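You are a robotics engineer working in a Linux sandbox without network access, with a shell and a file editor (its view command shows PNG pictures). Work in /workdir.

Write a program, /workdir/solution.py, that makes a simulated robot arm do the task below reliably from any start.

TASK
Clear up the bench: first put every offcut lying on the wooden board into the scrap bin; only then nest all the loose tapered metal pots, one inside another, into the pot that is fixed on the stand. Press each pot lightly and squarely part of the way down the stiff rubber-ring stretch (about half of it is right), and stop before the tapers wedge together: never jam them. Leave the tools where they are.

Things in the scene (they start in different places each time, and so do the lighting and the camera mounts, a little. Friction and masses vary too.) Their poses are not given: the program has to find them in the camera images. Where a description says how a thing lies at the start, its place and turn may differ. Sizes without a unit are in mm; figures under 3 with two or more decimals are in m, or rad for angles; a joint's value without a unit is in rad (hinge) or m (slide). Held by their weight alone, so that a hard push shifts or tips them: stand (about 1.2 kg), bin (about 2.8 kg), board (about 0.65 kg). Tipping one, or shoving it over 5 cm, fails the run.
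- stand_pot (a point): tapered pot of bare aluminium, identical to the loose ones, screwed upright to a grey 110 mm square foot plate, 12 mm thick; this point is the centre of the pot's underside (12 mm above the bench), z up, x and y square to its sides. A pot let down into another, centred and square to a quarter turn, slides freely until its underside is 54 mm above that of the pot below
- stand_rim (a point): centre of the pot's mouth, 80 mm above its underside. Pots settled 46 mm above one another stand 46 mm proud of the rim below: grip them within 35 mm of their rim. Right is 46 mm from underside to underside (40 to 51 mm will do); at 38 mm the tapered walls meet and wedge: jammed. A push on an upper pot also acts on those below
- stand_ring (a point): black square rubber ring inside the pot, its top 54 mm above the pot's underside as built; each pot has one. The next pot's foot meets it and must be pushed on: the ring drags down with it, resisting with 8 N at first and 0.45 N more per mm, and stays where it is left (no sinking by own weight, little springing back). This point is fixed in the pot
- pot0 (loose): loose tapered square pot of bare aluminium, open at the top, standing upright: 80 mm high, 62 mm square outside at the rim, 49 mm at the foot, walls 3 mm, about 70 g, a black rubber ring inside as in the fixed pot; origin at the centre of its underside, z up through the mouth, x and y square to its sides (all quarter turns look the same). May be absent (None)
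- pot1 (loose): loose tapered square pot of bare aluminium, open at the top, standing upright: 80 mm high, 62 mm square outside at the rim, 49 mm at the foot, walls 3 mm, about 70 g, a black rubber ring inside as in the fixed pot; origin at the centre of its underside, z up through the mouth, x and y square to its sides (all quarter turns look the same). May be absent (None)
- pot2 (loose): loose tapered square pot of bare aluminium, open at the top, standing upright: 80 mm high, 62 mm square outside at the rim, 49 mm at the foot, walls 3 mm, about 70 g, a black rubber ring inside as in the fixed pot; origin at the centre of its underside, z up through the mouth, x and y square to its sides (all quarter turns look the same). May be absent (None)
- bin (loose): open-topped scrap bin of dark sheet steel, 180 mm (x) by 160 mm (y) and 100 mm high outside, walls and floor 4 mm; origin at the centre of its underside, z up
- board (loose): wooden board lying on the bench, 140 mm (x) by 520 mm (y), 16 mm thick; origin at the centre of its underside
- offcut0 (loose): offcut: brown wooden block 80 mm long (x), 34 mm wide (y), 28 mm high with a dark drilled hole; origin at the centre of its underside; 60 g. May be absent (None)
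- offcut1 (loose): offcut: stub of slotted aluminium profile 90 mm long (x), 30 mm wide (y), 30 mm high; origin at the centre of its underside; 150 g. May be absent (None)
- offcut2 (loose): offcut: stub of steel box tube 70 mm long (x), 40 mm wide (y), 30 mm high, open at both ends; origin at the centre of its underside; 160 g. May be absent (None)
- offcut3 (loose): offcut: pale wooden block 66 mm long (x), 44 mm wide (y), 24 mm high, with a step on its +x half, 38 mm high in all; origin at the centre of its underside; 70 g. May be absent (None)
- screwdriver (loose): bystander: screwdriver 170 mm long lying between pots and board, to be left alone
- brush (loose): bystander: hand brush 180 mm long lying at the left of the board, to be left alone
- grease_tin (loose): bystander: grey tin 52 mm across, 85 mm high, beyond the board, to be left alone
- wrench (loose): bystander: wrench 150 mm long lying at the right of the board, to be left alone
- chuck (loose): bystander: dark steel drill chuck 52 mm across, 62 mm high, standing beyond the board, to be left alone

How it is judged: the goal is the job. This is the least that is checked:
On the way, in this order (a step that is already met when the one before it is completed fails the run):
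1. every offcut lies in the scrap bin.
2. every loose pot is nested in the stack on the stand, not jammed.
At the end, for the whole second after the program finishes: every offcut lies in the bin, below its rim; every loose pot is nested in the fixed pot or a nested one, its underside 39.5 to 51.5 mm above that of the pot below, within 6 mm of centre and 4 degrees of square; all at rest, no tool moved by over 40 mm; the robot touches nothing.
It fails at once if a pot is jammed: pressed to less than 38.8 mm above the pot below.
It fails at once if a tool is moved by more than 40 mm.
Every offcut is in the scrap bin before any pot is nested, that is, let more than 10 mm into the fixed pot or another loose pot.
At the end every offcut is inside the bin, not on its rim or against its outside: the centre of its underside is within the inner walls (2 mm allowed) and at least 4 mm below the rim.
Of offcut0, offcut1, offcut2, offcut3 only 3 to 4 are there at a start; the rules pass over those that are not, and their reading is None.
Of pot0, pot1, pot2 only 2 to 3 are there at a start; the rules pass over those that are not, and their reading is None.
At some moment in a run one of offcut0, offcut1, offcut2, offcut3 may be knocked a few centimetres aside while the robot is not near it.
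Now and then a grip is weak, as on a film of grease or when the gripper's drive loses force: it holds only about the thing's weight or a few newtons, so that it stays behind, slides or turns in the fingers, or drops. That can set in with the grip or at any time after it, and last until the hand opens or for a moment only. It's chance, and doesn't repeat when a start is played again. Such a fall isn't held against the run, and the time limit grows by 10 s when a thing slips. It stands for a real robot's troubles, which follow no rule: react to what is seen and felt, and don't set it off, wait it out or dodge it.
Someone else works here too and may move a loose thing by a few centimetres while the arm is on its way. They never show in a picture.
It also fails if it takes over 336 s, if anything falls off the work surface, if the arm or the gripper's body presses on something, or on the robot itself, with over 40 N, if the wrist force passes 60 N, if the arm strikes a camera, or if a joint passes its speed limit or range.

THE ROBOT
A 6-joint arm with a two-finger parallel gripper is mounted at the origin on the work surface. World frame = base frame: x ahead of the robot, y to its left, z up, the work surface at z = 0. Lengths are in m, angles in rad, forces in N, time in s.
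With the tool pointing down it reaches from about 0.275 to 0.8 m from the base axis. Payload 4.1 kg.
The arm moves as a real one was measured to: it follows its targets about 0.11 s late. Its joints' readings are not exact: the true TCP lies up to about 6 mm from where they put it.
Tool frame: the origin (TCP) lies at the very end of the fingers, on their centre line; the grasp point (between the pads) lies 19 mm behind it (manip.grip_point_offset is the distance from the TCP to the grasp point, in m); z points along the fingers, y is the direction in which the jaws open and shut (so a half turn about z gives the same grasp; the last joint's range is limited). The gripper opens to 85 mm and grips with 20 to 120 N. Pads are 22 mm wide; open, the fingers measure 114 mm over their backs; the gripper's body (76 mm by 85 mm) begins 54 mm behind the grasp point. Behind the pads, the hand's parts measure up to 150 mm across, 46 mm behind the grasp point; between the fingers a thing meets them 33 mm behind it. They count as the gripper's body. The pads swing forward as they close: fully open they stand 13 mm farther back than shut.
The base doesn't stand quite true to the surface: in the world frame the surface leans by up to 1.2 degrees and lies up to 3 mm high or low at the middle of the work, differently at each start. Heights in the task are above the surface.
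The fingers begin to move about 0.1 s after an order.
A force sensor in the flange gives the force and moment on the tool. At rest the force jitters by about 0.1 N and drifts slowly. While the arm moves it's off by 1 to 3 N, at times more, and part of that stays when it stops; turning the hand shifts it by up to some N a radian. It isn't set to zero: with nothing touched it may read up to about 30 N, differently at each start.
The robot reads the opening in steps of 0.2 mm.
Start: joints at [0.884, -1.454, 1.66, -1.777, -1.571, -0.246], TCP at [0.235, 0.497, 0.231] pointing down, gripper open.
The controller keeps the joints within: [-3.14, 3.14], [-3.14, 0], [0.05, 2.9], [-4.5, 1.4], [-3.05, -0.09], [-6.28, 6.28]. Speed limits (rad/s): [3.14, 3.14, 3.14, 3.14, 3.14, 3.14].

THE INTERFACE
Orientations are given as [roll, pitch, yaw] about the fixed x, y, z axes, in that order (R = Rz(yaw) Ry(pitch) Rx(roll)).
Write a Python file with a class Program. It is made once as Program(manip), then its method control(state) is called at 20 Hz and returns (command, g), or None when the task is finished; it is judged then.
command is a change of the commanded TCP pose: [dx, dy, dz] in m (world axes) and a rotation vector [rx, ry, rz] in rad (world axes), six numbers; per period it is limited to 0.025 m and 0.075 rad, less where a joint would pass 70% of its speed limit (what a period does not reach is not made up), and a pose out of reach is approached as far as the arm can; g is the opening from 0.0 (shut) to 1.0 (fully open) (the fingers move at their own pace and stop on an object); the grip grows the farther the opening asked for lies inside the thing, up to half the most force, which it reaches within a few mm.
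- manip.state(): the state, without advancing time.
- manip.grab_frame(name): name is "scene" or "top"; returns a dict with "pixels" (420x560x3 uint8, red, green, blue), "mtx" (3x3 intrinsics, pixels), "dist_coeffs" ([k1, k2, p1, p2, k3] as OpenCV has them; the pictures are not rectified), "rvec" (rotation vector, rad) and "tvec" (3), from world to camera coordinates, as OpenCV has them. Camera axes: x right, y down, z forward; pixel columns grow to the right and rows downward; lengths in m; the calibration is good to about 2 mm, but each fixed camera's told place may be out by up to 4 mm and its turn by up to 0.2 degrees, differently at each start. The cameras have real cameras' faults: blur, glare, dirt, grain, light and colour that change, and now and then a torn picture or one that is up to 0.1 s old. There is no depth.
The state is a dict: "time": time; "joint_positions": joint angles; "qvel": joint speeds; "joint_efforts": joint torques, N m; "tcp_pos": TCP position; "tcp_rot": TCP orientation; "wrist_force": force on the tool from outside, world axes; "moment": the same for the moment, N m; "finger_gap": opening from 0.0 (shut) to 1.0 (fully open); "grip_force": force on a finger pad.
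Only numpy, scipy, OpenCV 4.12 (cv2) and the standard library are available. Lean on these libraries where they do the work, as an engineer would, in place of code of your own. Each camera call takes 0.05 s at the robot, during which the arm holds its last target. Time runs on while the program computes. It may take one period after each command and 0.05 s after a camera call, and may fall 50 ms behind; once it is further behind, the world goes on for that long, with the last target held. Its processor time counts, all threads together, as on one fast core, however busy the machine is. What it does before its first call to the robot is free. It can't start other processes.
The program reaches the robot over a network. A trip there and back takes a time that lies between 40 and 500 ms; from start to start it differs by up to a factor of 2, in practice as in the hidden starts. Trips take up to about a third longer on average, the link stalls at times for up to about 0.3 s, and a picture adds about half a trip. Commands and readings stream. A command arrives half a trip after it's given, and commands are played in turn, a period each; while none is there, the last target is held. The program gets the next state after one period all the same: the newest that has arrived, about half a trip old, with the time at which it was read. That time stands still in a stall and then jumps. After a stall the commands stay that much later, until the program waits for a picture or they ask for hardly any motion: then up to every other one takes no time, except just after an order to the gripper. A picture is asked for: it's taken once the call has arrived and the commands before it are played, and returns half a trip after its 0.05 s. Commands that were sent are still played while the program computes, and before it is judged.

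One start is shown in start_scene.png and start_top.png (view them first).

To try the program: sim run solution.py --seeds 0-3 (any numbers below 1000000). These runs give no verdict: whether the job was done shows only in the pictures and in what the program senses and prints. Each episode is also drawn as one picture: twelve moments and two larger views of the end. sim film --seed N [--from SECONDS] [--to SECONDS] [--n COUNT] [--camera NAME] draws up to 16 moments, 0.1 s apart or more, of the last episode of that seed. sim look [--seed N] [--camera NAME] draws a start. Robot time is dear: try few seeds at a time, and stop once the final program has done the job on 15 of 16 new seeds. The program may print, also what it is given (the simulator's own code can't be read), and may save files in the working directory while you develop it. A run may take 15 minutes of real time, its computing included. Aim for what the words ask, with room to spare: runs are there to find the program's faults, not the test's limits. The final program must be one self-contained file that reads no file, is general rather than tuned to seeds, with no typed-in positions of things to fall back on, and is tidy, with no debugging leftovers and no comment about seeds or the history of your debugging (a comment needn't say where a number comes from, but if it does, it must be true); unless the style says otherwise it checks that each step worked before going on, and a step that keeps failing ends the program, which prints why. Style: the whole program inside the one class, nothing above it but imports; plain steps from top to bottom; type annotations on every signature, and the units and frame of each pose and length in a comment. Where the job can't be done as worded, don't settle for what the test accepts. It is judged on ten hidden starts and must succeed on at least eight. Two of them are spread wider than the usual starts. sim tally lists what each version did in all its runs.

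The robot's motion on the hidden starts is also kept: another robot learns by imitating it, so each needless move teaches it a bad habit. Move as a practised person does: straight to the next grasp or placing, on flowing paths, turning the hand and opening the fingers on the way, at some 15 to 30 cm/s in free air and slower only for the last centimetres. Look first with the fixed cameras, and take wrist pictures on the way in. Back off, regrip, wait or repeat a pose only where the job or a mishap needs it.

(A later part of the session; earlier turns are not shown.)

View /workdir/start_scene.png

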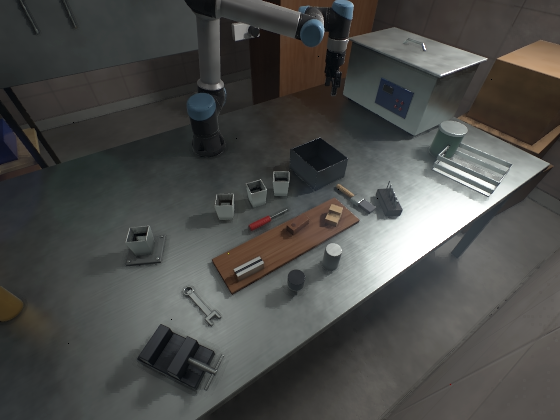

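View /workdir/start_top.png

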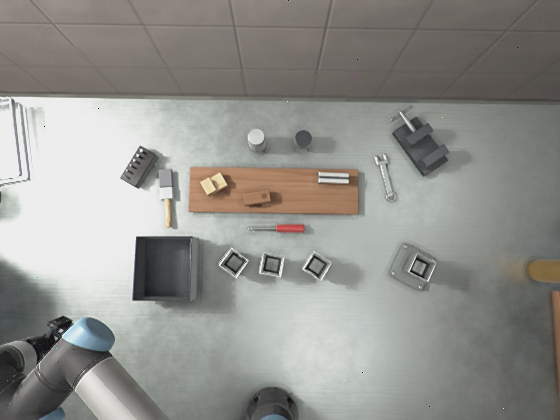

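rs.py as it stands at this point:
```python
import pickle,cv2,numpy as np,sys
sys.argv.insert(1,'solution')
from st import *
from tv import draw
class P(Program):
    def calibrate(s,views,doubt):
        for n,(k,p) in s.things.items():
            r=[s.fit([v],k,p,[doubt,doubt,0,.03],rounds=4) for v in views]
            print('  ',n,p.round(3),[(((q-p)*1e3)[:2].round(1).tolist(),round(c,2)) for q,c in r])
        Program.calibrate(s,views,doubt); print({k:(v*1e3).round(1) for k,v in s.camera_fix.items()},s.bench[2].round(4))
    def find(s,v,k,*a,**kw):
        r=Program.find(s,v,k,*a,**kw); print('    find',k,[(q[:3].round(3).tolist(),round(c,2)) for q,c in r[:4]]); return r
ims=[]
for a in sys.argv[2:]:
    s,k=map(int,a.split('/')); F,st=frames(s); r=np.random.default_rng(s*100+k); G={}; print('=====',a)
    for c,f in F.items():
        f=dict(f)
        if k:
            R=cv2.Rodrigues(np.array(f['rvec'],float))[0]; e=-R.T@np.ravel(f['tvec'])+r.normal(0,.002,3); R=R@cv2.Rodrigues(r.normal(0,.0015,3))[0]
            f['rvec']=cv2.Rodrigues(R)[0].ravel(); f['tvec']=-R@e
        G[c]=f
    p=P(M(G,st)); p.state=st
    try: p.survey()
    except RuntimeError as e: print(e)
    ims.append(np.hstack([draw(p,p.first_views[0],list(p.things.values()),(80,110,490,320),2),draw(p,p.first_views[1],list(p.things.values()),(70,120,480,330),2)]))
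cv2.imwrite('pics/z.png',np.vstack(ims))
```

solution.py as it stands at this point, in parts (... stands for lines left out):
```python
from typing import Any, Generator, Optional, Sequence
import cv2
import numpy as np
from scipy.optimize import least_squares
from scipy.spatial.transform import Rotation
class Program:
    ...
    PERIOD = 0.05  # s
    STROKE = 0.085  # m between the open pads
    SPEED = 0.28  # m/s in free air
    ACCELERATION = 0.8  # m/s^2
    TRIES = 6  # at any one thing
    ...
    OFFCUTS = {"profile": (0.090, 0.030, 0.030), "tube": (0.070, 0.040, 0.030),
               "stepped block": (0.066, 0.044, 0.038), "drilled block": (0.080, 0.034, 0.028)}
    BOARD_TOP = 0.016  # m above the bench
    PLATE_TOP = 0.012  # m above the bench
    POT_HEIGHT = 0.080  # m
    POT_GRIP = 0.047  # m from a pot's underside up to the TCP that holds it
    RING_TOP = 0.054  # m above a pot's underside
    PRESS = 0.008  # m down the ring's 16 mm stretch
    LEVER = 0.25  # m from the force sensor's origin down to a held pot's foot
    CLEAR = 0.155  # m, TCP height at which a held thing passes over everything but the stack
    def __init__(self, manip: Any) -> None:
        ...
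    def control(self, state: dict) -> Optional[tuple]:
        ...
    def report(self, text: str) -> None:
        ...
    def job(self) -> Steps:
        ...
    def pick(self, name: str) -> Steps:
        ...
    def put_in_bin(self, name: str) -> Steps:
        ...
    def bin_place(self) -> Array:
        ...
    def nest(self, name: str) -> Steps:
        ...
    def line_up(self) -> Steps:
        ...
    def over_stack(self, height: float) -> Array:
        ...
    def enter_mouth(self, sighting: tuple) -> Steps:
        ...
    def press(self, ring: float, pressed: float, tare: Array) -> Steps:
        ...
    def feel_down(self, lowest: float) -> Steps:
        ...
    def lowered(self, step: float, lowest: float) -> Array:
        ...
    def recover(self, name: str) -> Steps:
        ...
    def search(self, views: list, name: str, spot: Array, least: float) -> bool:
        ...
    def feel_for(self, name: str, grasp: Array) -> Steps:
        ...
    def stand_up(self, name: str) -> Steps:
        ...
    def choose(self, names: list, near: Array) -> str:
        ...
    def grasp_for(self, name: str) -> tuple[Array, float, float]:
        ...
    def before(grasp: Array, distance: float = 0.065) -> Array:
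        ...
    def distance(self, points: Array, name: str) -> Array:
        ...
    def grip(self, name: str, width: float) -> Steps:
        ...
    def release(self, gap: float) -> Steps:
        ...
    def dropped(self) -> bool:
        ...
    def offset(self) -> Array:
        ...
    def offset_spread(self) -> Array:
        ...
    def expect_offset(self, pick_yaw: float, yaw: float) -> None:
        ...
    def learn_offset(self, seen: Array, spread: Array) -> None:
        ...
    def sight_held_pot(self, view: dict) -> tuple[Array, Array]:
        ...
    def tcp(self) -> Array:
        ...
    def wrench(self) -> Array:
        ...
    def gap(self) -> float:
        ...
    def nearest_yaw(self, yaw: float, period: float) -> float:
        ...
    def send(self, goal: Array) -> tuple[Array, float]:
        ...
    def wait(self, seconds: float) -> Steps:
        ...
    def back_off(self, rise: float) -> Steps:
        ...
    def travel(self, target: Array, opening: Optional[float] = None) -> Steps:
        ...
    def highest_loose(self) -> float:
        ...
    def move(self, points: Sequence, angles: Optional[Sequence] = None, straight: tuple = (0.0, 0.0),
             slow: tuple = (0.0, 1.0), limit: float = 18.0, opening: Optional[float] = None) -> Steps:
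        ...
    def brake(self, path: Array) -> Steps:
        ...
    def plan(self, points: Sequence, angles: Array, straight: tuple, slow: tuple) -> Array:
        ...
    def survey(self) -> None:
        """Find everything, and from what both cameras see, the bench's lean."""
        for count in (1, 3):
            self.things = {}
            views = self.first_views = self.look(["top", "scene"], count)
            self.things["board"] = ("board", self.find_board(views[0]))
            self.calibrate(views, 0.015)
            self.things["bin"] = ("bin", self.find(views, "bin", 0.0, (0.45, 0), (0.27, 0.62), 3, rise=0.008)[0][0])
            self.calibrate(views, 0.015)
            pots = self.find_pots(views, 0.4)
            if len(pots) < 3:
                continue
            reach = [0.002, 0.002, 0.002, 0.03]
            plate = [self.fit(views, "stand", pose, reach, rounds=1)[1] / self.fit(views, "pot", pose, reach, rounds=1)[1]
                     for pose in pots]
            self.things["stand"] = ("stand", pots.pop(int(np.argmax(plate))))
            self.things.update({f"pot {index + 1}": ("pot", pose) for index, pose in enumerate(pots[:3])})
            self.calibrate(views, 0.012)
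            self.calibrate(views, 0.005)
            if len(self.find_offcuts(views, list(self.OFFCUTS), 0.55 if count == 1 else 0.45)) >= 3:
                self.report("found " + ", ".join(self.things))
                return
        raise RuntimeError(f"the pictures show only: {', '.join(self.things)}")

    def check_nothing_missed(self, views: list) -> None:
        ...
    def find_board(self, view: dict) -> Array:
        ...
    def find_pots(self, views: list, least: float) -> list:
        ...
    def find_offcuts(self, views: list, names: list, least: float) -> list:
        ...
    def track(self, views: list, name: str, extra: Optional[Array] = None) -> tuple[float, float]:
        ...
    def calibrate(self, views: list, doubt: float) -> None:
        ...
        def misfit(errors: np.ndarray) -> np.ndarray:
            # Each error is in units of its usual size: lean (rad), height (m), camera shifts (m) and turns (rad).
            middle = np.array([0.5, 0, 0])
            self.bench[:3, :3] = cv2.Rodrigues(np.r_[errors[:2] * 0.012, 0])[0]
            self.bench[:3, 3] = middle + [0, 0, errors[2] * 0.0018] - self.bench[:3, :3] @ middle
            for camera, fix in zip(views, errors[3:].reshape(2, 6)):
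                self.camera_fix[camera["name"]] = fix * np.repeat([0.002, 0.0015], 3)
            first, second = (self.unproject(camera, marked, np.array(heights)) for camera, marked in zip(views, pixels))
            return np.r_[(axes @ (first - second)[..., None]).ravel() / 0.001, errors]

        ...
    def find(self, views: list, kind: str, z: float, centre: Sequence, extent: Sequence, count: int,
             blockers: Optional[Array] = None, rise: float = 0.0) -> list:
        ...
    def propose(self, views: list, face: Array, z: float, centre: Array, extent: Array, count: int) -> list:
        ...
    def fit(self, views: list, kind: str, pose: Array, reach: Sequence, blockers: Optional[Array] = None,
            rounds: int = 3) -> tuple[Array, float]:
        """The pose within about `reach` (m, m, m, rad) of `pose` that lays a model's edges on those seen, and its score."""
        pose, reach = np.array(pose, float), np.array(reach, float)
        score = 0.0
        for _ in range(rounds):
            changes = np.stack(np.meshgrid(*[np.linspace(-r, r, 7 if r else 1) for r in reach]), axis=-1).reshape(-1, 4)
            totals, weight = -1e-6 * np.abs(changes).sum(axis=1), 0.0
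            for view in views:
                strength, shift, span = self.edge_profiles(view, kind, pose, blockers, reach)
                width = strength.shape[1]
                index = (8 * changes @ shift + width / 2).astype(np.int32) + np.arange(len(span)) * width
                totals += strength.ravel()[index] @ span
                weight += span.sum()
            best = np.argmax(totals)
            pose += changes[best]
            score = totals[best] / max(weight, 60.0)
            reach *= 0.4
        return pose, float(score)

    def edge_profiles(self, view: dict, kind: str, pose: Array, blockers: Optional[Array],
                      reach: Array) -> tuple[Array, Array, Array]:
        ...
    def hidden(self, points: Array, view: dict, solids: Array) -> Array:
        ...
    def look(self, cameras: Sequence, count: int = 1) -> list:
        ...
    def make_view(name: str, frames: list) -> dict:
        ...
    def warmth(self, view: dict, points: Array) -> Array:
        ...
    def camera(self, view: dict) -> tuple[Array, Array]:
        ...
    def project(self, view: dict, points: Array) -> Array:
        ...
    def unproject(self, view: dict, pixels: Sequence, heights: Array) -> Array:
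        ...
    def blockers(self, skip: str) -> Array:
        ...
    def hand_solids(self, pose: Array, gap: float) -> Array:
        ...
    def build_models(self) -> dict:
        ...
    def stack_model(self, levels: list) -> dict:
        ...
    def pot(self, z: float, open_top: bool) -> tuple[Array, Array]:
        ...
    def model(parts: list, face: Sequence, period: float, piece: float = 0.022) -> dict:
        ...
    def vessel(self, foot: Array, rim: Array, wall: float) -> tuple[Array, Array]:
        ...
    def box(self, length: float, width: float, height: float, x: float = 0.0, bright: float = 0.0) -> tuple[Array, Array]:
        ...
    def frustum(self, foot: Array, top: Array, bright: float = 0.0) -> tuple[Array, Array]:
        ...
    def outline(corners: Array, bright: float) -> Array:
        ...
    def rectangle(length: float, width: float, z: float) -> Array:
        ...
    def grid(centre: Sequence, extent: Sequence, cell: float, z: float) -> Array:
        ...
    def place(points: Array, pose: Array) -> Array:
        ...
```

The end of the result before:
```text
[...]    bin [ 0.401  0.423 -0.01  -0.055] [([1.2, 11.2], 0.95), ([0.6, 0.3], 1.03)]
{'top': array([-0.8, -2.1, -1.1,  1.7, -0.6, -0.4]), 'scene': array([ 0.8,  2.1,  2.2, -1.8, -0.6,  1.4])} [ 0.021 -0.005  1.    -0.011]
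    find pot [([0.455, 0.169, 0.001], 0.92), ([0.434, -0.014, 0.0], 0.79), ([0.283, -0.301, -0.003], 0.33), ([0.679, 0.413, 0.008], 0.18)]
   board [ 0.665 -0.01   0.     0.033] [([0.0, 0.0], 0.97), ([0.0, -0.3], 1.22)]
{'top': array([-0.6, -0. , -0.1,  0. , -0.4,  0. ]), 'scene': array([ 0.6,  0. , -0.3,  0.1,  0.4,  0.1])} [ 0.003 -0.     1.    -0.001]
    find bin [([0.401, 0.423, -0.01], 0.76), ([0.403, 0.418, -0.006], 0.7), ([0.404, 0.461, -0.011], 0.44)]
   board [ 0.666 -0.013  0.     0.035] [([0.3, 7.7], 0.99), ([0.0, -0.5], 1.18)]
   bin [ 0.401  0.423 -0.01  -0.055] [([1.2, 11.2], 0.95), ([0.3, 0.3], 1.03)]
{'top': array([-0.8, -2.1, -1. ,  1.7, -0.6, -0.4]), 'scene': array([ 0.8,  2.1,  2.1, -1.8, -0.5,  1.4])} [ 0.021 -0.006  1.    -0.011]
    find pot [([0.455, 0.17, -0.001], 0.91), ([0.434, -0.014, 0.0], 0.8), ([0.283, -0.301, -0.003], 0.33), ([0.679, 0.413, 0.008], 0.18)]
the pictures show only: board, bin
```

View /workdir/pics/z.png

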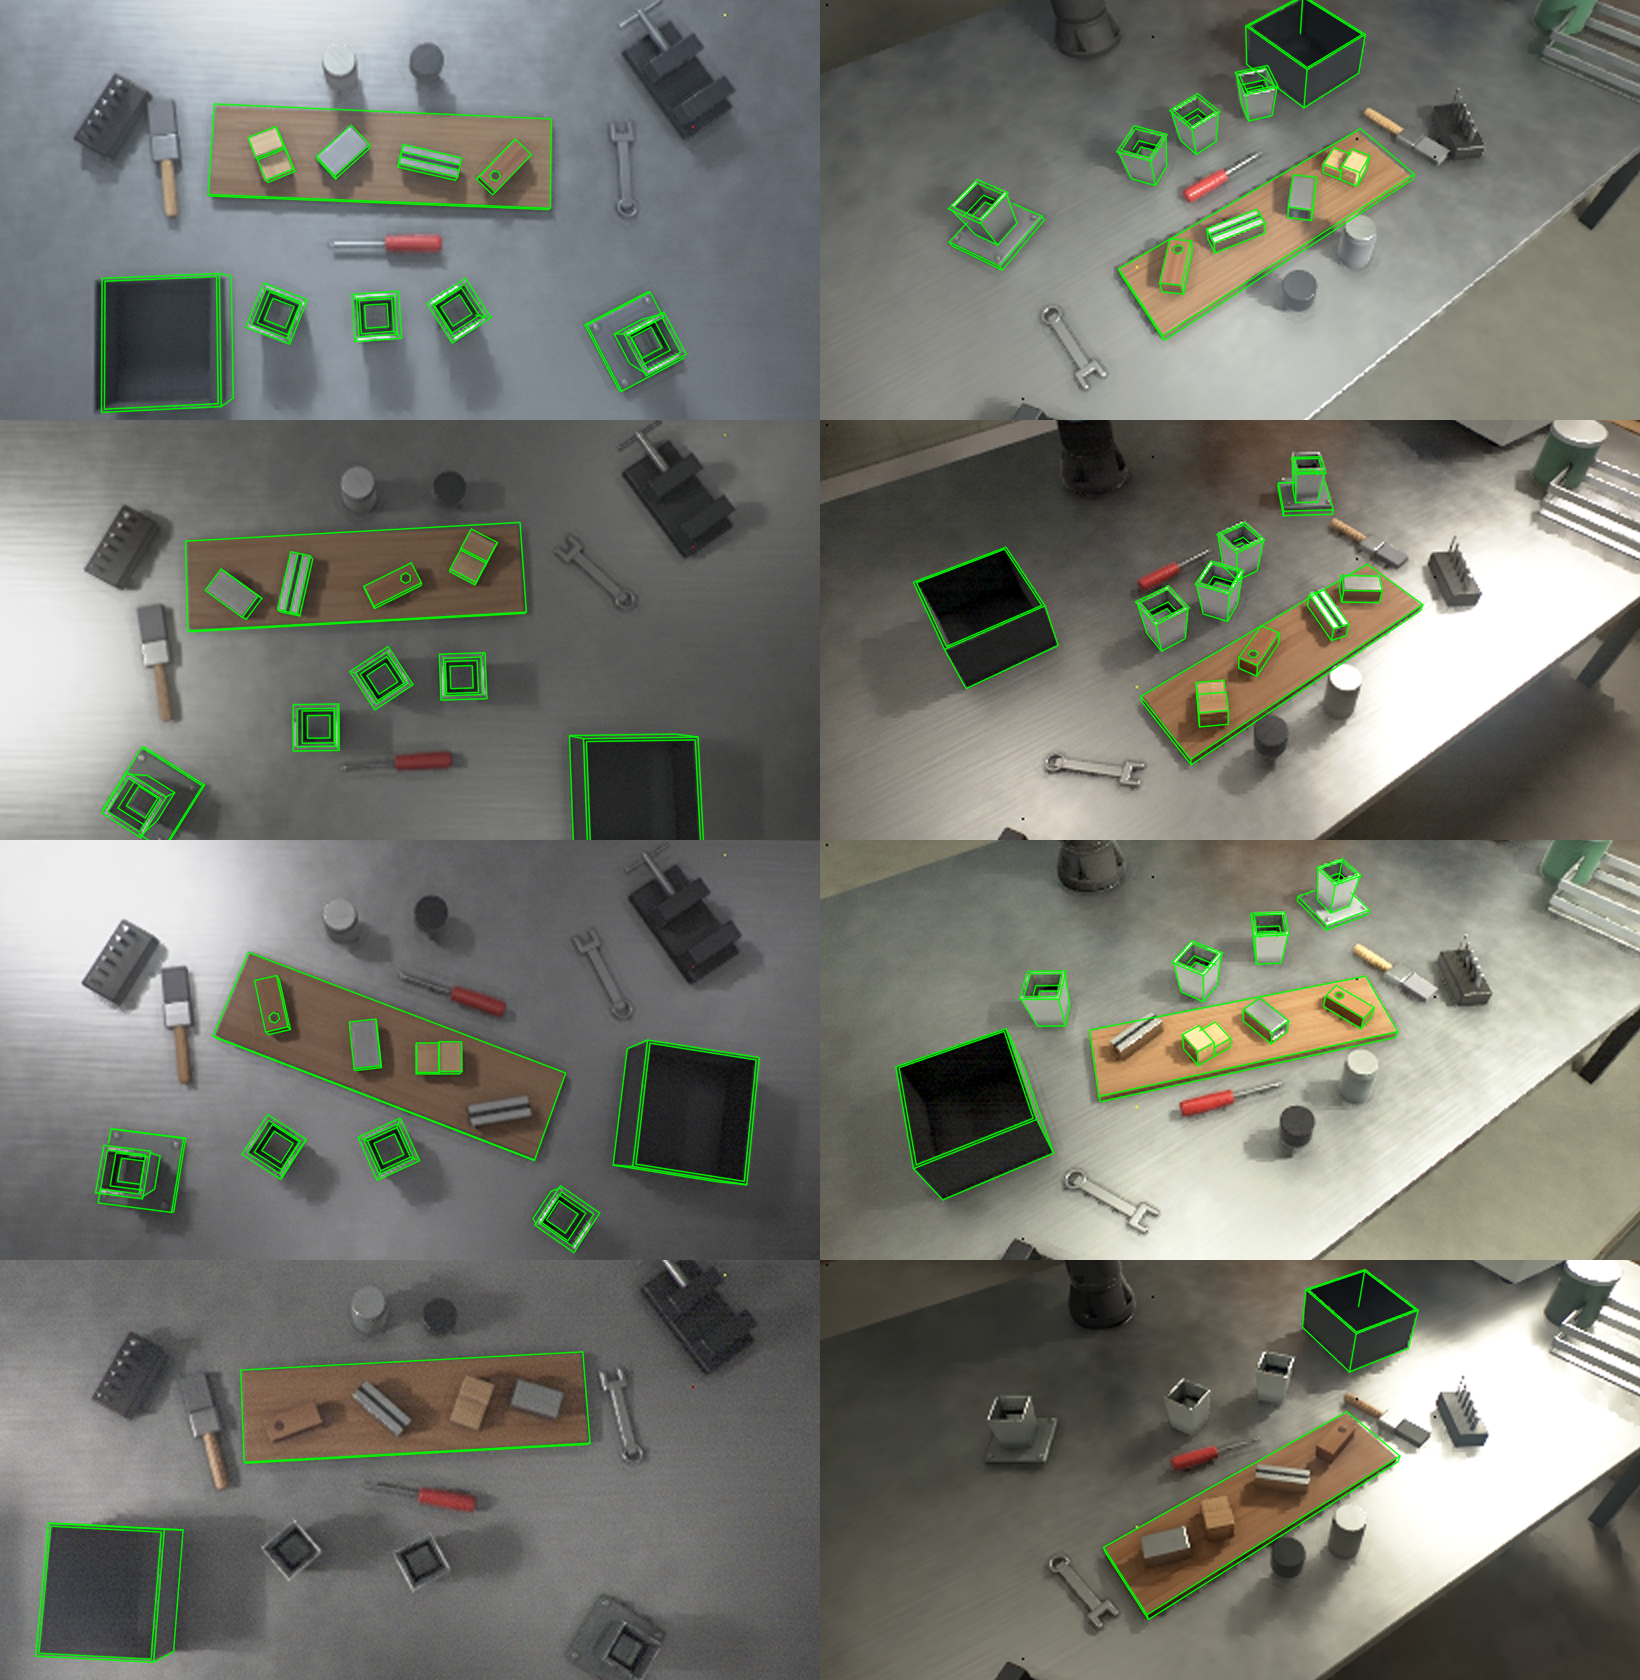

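```bash
cd /workdir && export OMP_NUM_THREADS=1 OPENBLAS_NUM_THREADS=1; python3 - <<'P'
s=open('solution.py').read()
def rep(a,b):
    global s
    assert s.count(a)==1,a
    s=s.replace(a,b)
rep('''            changes = np.stack(np.meshgrid(*[np.linspace(-r, r, 7 if r else 1) for r in reach]), axis=-1).reshape(-1, 4)
''','''            counts = np.where(reach > 0, 1 + 2 * np.maximum(3, np.round(reach * [500, 500, 0, 0])), 1)  # 2 mm apart or closer
            ranges = [np.linspace(-most, most, int(count)) for most, count in zip(reach, counts)]
            changes = np.stack(np.meshgrid(*ranges), axis=-1).reshape(-1, 4)
''')
rep('''            self.calibrate(views, 0.015)
            self.things["bin"]''','''            self.calibrate(views, 0.02)
            self.things["bin"]''')
rep('''            self.calibrate(views, 0.015)
''','''            self.calibrate(views, 0.02)
''')
rep("self.calibrate(views, 0.012)","self.calibrate(views, 0.016)")
rep(".ravel() / 0.001, errors]",".ravel() / (0.0005 + 0.1 * doubt), errors]")
open('solution.py','w').write(s)
P
cat > su.sh <<'P'
python3 st.py solution $1 > st.out; python3 - <<'Q'
import numpy as np
n=b=0;T=[]
for l in open('st.out'):
    h,*c=l.strip().split(' | '); T.append(float(h.split()[1][1:])); ok=[x.split() for x in c if x!='FAIL']
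    best=max(x[0].strip('*') for x in ok); m=np.median([float(x[1]) for x in ok]); o=np.median([float(x[2]) for x in ok])
    for k,x in enumerate(c):
        n+=1; y=x.split()
        if x=='FAIL' or y[0]!=best or float(y[1])<m-.15 or float(y[2])<o-.15: b+=1; print(h,'k',k,x,'usual',best,m,o)
print(n,b,np.median(T))
Q
P
bash su.sh 12
```

```text
4 t1.19 room 18.4 k 10 2/3 0.43 1.07 usual 2/3 0.785 1.0950000000000002
4 t1.19 room 18.4 k 11 2/3 0.41 1.09 usual 2/3 0.785 1.0950000000000002
6 t1.17 room 17.5 k 2 3/4 0.23 0.71 usual 3/4 0.4 0.705
6 t1.17 room 17.5 k 3 2/4 0.31 0.69 usual 3/4 0.4 0.705
6 t1.17 room 17.5 k 5 2/4 0.30 0.69 usual 3/4 0.4 0.705
6 t1.17 room 17.5 k 6 2/4 0.33 0.65 usual 3/4 0.4 0.705
6 t1.17 room 17.5 k 7 2/4 0.35 0.67 usual 3/4 0.4 0.705
6 t1.17 room 17.5 k 8 2/4 0.30 0.68 usual 3/4 0.4 0.705
100 t1.11 room 32.4 k 9 2/3* 0.51 0.86 usual 2/3 0.5 0.87
105 t1.03 room 20.4 k 0 3/4 0.38 1.03 usual 3/4 0.725 1.03
105 t1.03 room 20.4 k 2 3/4 0.39 1.03 usual 3/4 0.725 1.03
105 t1.03 room 20.4 k 7 3/4 0.38 1.02 usual 3/4 0.725 1.03
106 t1.11 room 14.8 k 2 3/3 0.58 0.80 usual 3/4 0.575 0.81
106 t1.11 room 14.8 k 9 3/3 0.59 0.80 usual 3/4 0.575 0.81
444 14 1.08
```

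```bash
cd /workdir && export OMP_NUM_THREADS=1 OPENBLAS_NUM_THREADS=1; python3 rs.py 6/3 4/10 105/0 106/2 | cut -c1-190
```

View /workdir/pics/z.png

```text
===== 6/3
   board [ 0.57  -0.03   0.    -0.208] [([0.0, -0.4], 0.73), ([-2.4, -3.4], 1.15)]
{'top': array([-0.3,  0.1, -0. , -0. , -0.2,  0. ]), 'scene': array([ 0.3, -0.1, -0.2,  0.1,  0.2,  0. ])} [ 0.001 -0.001  1.    -0.   ]
    find bin [([0.358, 0.448, 0.003], 1.04), ([0.361, 0.502, 0.004], 0.39), ([0.181, 0.456, 0.008], 0.23)]
   board [ 0.569 -0.032  0.    -0.207] [([0.2, 2.2], 0.73), ([-0.6, -2.0], 1.15)]
   bin [ 0.358  0.448  0.003 -0.055] [([0.9, 2.4], 0.78), ([-2.0, 0.4], 1.33)]
{'top': array([-0.6, -0.4, -0. ,  0.3, -0.3, -0.1]), 'scene': array([ 0.6,  0.4, -0.3, -0. ,  0.4,  0.4])} [-0.006  0.004  1.     0.003]
    find pot [([0.456, 0.219, 0.001], 0.78), ([0.387, -0.171, 0.002], 0.76), ([0.443, 0.086, 0.003], 0.66), ([0.453, -0.416, -0.003], 0.39)]
   board [ 0.568 -0.033  0.    -0.209] [([0.3, 1.5], 0.73), ([-0.7, -1.2], 1.15)]
   bin [ 0.358  0.449  0.    -0.054] [([0.0, -0.5], 0.79), ([0.3, 0.3], 1.33)]
   stand [ 0.387 -0.171  0.002 -0.054] [([-0.3, 0.0], 0.5), ([-0.5, 0.0], 0.51)]
   pot 1 [0.456 0.219 0.001 0.877] [([0.0, 0.0], 0.8), ([0.0, -1.5], 0.76)]
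   pot 2 [0.443 0.086 0.003 0.631] [([0.3, 0.3], 0.77), ([0.7, -0.5], 0.5)]
{'top': array([-0.4, -0.7,  0.2,  0.4, -0.3,  0. ]), 'scene': array([ 0.4,  0.7, -0.3,  0. ,  0.3,  0.3])} [ 0.005  0.01   1.    -0.003]
   board [ 0.568 -0.034  0.    -0.212] [([0.5, 1.6], 0.73), ([-0.1, -0.6], 1.15)]
   bin [ 0.359  0.448  0.    -0.057] [([0.3, -0.6], 0.79), ([-1.1, 1.2], 1.32)]
   stand [ 0.388 -0.17   0.012 -0.058] [([-0.3, 0.5], 0.49), ([6.9, -2.0], 0.5)]
   pot 1 [0.456 0.219 0.    0.891] [([0.1, 0.1], 0.8), ([-0.5, -0.6], 0.76)]
   pot 2 [0.443 0.086 0.    0.62 ] [([0.7, -0.5], 0.79), ([-2.9, 1.9], 0.49)]
{'top': array([-0.2, -1.2,  0.7,  0.5, -0.3,  0.4]), 'scene': array([ 0.2,  1.2, -0.8,  0.1,  0.5,  0.1])} [ 0.002  0.013  1.    -0.001]
    find profile [([0.582, 0.168, 0.016], 0.95), ([0.528, -0.184, 0.016], 0.4), ([0.605, 0.161, 0.016], 0.39), ([0.549, -0.057, 0.016], 0.36)]
    find tube [([0.544, -0.068, 0.016], 1.15), ([0.563, 0.035, 0.016], 0.68), ([0.463, 0.222, 0.016], 0.63), ([0.618, 0.169, 0.016], 0.55)]
    find stepped block [([0.56, 0.037, 0.016], 0.76), ([0.545, -0.069, 0.016], 0.61), ([0.56, 0.037, 0.016], 0.56), ([0.545, -0.069, 0.016], 0.54)]
    find drilled block [([0.531, -0.188, 0.016], 0.69), ([0.582, 0.164, 0.016], 0.65), ([0.582, 0.164, 0.016], 0.65), ([0.538, -0.069, 0.016], 0.61)]
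  0.0 s  found board, bin, stand, pot 1, pot 2, tube, profile, stepped block, drilled block
===== 4/10
   board [0.628 0.11  0.    0.225] [([0.0, 0.4], 1.17), ([-3.6, -4.0], 1.37)]
{'top': array([-0.8, -0.2, -0.1,  0.1, -0.6, -0. ]), 'scene': array([ 0.8,  0.2, -0.4,  0. ,  0.5,  0.2])} [ 0.003  0.001  1.    -0.001]
    find bin [([0.345, 0.439, 0.003], 1.07), ([0.627, 0.203, -0.006], 0.31), ([0.656, 0.067, -0.011], 0.27)]
   board [0.627 0.11  0.    0.224] [([0.4, 0.4], 1.16), ([0.4, -4.0], 1.37)]
   bin [0.345 0.439 0.003 3.037] [([-0.4, 0.4], 1.01), ([-1.5, -0.5], 1.2)]
{'top': array([-0.9, -0.3, -0.1,  0.2, -0.6, -0.1]), 'scene': array([ 0.9,  0.3, -0.6,  0.1,  0.6,  0.4])} [-0.     0.004  1.     0.001]
    find pot [([0.415, 0.223, -0.001], 0.99), ([0.469, -0.126, 0.002], 0.9), ([0.427, -0.47, -0.002], 0.48), ([0.661, -0.055, 0.01], 0.22)]
   board [0.627 0.109 0.    0.224] [([-0.3, 0.9], 1.15), ([0.5, -2.9], 1.36)]
   bin [0.344 0.44  0.    3.033] [([0.0, 0.0], 1.02), ([-0.3, -0.8], 1.19)]
   stand [ 0.427 -0.47  -0.002  1.085] [([-0.9, -0.5], 0.87), ([-5.0, -8.3], 0.5)]
   pot 1 [ 0.415  0.223 -0.001  1.086] [([0.0, 0.0], 1.03), ([-1.3, -0.5], 0.95)]
   pot 2 [ 0.469 -0.126  0.002  1.217] [([0.3, 0.5], 1.01), ([-1.2, -1.1], 0.89)]
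{'top': array([-0.3, -1.2,  1.2,  1.2, -0.2,  0. ]), 'scene': array([ 0.3,  1.2, -1.7, -0.3,  0.7,  0.5])} [ 0.006  0.011  1.    -0.003]
   board [0.628 0.107 0.    0.222] [([0.3, -0.2], 1.15), ([0.3, -0.2], 1.32)]
   bin [0.346 0.438 0.    3.033] [([0.2, 0.5], 0.99), ([1.1, -1.1], 1.16)]
   stand [ 0.427 -0.47   0.012  1.069] [([0.6, 0.7], 0.85), ([4.5, -4.9], 0.5)]
   pot 1 [0.416 0.221 0.    1.07 ] [([0.2, 0.0], 1.04), ([-0.5, 0.9], 0.95)]
   pot 2 [ 0.47  -0.127  0.     1.216] [([0.6, -0.4], 0.99), ([-4.4, 2.0], 0.88)]
{'top': array([ 0.1, -1.1,  2.1,  1.7,  0.1, -0.4]), 'scene': array([-0.1,  1.1, -3.2, -0.6,  0.7,  0.8])} [ 0.012  0.009  1.    -0.006]
    find profile [([0.61, 0.157, 0.016], 1.08), ([0.674, 0.054, 0.016], 0.43), ([0.666, 0.07, 0.016], 0.41), ([0.608, 0.125, 0.016], 0.35)]
    find tube [([0.673, 0.063, 0.016], 1.08), ([0.667, -0.072, 0.016], 0.89), ([0.612, 0.122, 0.016], 0.72), ([0.688, 0.009, 0.016], 0.59)]
    find stepped block [([0.664, -0.069, 0.016], 1.14), ([0.664, -0.069, 0.016], 0.86), ([0.636, -0.05, 0.016], 0.82), ([0.672, 0.067, 0.016], 0.64)]
    find drilled block [([0.672, 0.06, 0.016], 0.72), ([0.669, 0.066, 0.016], 0.68), ([0.66, -0.073, 0.016], 0.46), ([0.66, -0.073, 0.016], 0.46)]
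  0.0 s  found board, bin, stand, pot 1, pot 2, stepped block, tube, profile
===== 105/0
   board [ 0.66   0.007  0.    -0.025] [([0.0, -0.4], 1.22), ([-9.4, -4.4], 1.42)]
{'top': array([-1.6,  0. , -0.3, -0. , -1.2, -0.1]), 'scene': array([ 1.7, -0. , -0.9,  0.2,  0.9,  0.3])} [ 0.007  0.002  1.    -0.002]
    find bin [([0.343, 0.301, 0.004], 1.02), ([0.345, 0.206, 0.01], 0.54), ([0.352, 0.469, 0.004], 0.23)]
   board [ 0.655  0.003  0.    -0.024] [([1.1, 4.4], 1.21), ([-0.6, -0.7], 1.38)]
   bin [0.343 0.301 0.004 0.018] [([0.6, 0.6], 1.15), ([-5.4, -3.6], 1.41)]
{'top': array([-2.3, -0.9, -0.1,  0.6, -1.5, -0.3]), 'scene': array([ 2.3,  0.9, -1.2,  0. ,  1.4,  1. ])} [-0.005  0.009  1.     0.004]
    find pot [([0.406, 0.14, 0.0], 0.83), ([0.4, -0.123, 0.002], 0.8), ([0.426, -0.018, 0.002], 0.76), ([0.449, -0.242, -0.001], 0.54)]
   board [ 0.655  0.004  0.    -0.027] [([0.0, 1.1], 1.22), ([-0.3, -2.2], 1.37)]
   bin [0.341 0.301 0.    0.02 ] [([0.5, 0.0], 1.15), ([-3.5, -1.7], 1.37)]
   stand [ 0.449 -0.242 -0.001  0.   ] [([16.9, -0.3], 0.76), ([2.0, 0.5], 0.76)]
   pot 1 [0.406 0.14  0.    0.154] [([0.9, 0.3], 1.03), ([-1.5, -2.9], 0.86)]
   pot 2 [ 0.4   -0.123  0.002  0.238] [([0.9, 1.1], 1.01), ([-0.5, -2.9], 0.85)]
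   pot 3 [ 0.426 -0.018  0.002  1.124] [([0.3, 1.1], 0.97), ([-0.8, -2.9], 0.8)]
{'top': array([-2.6, -2. ,  0.4,  1.3, -1.6, -0. ]), 'scene': array([ 2.5,  2. , -2. , -0.3,  1.9,  1.2])} [-0.012  0.007  1.     0.007]
   board [ 0.655  0.004  0.    -0.026] [([-0.2, -0.8], 1.23), ([-0.1, 0.6], 1.38)]
   bin [0.341 0.299 0.    0.022] [([0.3, 0.2], 1.11), ([-0.2, 0.5], 1.23)]
   stand [ 0.446 -0.242  0.012 -0.001] [([0.3, -0.2], 0.47), ([7.5, 0.1], 0.45)]
   pot 1 [0.406 0.138 0.    0.144] [([0.0, 0.0], 1.03), ([-0.1, -0.7], 0.86)]
   pot 2 [ 0.4   -0.124  0.     0.226] [([0.4, 0.2], 1.02), ([0.1, -0.2], 0.86)]
   pot 3 [ 0.425 -0.02   0.     1.136] [([-0.1, 0.3], 0.98), ([-0.7, 0.1], 0.81)]
{'top': array([-2.7, -1.8, -0. ,  1.1, -1.9, -0.2]), 'scene': array([ 2.7,  1.8, -1.1, -0.2,  1.8,  1.4])} [-0.013  0.011  1.     0.007]
    find profile [([0.672, 0.069, 0.016], 1.16), ([0.621, -0.023, 0.016], 0.63), ([0.62, -0.032, 0.016], 0.57), ([0.69, 0.208, 0.016], 0.49)]
    find tube [([0.687, 0.196, 0.016], 1.25), ([0.644, -0.211, 0.016], 0.8), ([0.618, -0.022, 0.016], 0.77), ([0.617, -0.032, 0.016], 0.72)]
    find stepped block [([0.644, -0.21, 0.016], 1.04), ([0.649, -0.212, 0.016], 0.69), ([0.689, 0.196, 0.016], 0.64), ([0.689, 0.197, 0.016], 0.61)]
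    find drilled block [([0.62, -0.027, 0.016], 1.04), ([0.62, -0.027, 0.016], 0.9), ([0.688, 0.202, 0.016], 0.82), ([0.688, 0.202, 0.016], 0.75)]
  0.1 s  found board, bin, stand, pot 1, pot 2, pot 3, tube, profile, drilled block, stepped block
===== 106/2
   board [ 0.586  0.002  0.    -0.355] [([0.4, -0.2], 1.11), ([-2.9, 7.1], 1.35)]
{'top': array([-0.8,  0.3, -0.1, -0.2, -0.6, -0.2]), 'scene': array([ 0.8, -0.3, -0.7,  0.4,  0.5,  0.3])} [ 0.006  0.011  1.    -0.002]
    find bin [([0.504, -0.427, 0.003], 1.06), ([0.567, -0.435, 0.005], 0.43), ([0.496, -0.495, 0.004], 0.34)]
   board [ 0.586  0.005  0.    -0.351] [([-0.5, -3.0], 1.1), ([-0.4, 1.6], 1.37)]
   bin [ 0.504 -0.427  0.003  3.011] [([0.0, -2.4], 0.98), ([0.0, 1.4], 1.21)]
{'top': array([-0.8,  1. , -0.4, -0.7, -0.6, -0.2]), 'scene': array([ 0.8, -1. , -0.6,  0.7,  0.5,  0.1])} [ 0.007  0.006  1.    -0.003]
    find pot [([0.444, 0.002, 0.0], 0.83), ([0.444, 0.163, 0.004], 0.81), ([0.351, -0.249, -0.0], 0.73), ([0.405, 0.37, 0.014], 0.71)]
   board [ 0.586  0.005  0.    -0.35 ] [([-0.5, -1.5], 1.11), ([0.3, 1.2], 1.37)]
   bin [ 0.504 -0.427  0.     3.003] [([0.5, -0.3], 0.99), ([0.0, 0.0], 1.23)]
   stand [0.405 0.37  0.014 1.417] [([1.2, -0.9], 0.58), ([1.5, 0.9], 0.74)]
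   pot 1 [0.444 0.002 0.    0.461] [([0.0, -0.5], 0.89), ([-0.9, 1.7], 0.84)]
   pot 2 [0.444 0.163 0.004 1.024] [([0.0, -0.5], 0.87), ([1.5, 0.9], 0.82)]
   pot 3 [ 0.351 -0.249 -0.     0.969] [([0.3, -0.5], 0.77), ([1.5, 0.9], 0.74)]
{'top': array([-0.6,  1.3, -0. , -0.8, -0.4, -0.1]), 'scene': array([ 0.7, -1.3, -1.3,  1. ,  0.6, -0.2])} [ 0.006  0.01   1.    -0.002]
   board [ 0.586  0.005  0.    -0.351] [([-0.5, -0.4], 1.1), ([0.3, 0.5], 1.36)]
   bin [ 0.503 -0.427  0.     3.005] [([1.7, -0.2], 1.0), ([-0.5, -0.2], 1.23)]
   stand [0.406 0.37  0.012 1.437] [([-0.1, 0.3], 0.58), ([-0.3, -0.6], 0.75)]
   pot 1 [0.444 0.002 0.    0.456] [([0.1, -0.3], 0.89), ([0.0, 0.1], 0.85)]
   pot 2 [0.444 0.163 0.    1.022] [([0.5, 0.1], 0.88), ([-0.6, 1.1], 0.83)]
   pot 3 [ 0.351 -0.249  0.     0.989] [([0.1, -0.2], 0.78), ([0.6, 0.3], 0.75)]
{'top': array([-0.8,  1.4, -0.3, -0.8, -0.3, -0.2]), 'scene': array([ 0.8, -1.4, -1.4,  0.9,  0.4, -0.1])} [ 0.008  0.01   1.    -0.003]
    find profile [([0.588, 0.035, 0.016], 0.51), ([0.66, 0.181, 0.016], 0.51), ([0.661, -0.123, 0.016], 0.47), ([0.609, 0.037, 0.016], 0.47)]
    find tube [([0.598, 0.041, 0.016], 1.32), ([0.579, -0.07, 0.016], 0.85), ([0.454, 0.17, 0.016], 0.81), ([0.658, 0.185, 0.016], 0.74)]
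    find stepped block [([0.579, -0.069, 0.016], 0.97), ([0.598, 0.042, 0.016], 0.77), ([0.597, 0.042, 0.016], 0.72), ([0.58, -0.069, 0.016], 0.65)]
    find drilled block [([0.655, 0.181, 0.016], 0.81), ([0.655, 0.181, 0.016], 0.72), ([0.593, 0.037, 0.016], 0.7), ([0.592, 0.038, 0.016], 0.69)]
  0.1 s  found board, bin, stand, pot 1, pot 2, pot 3, tube, stepped block, drilled block
```

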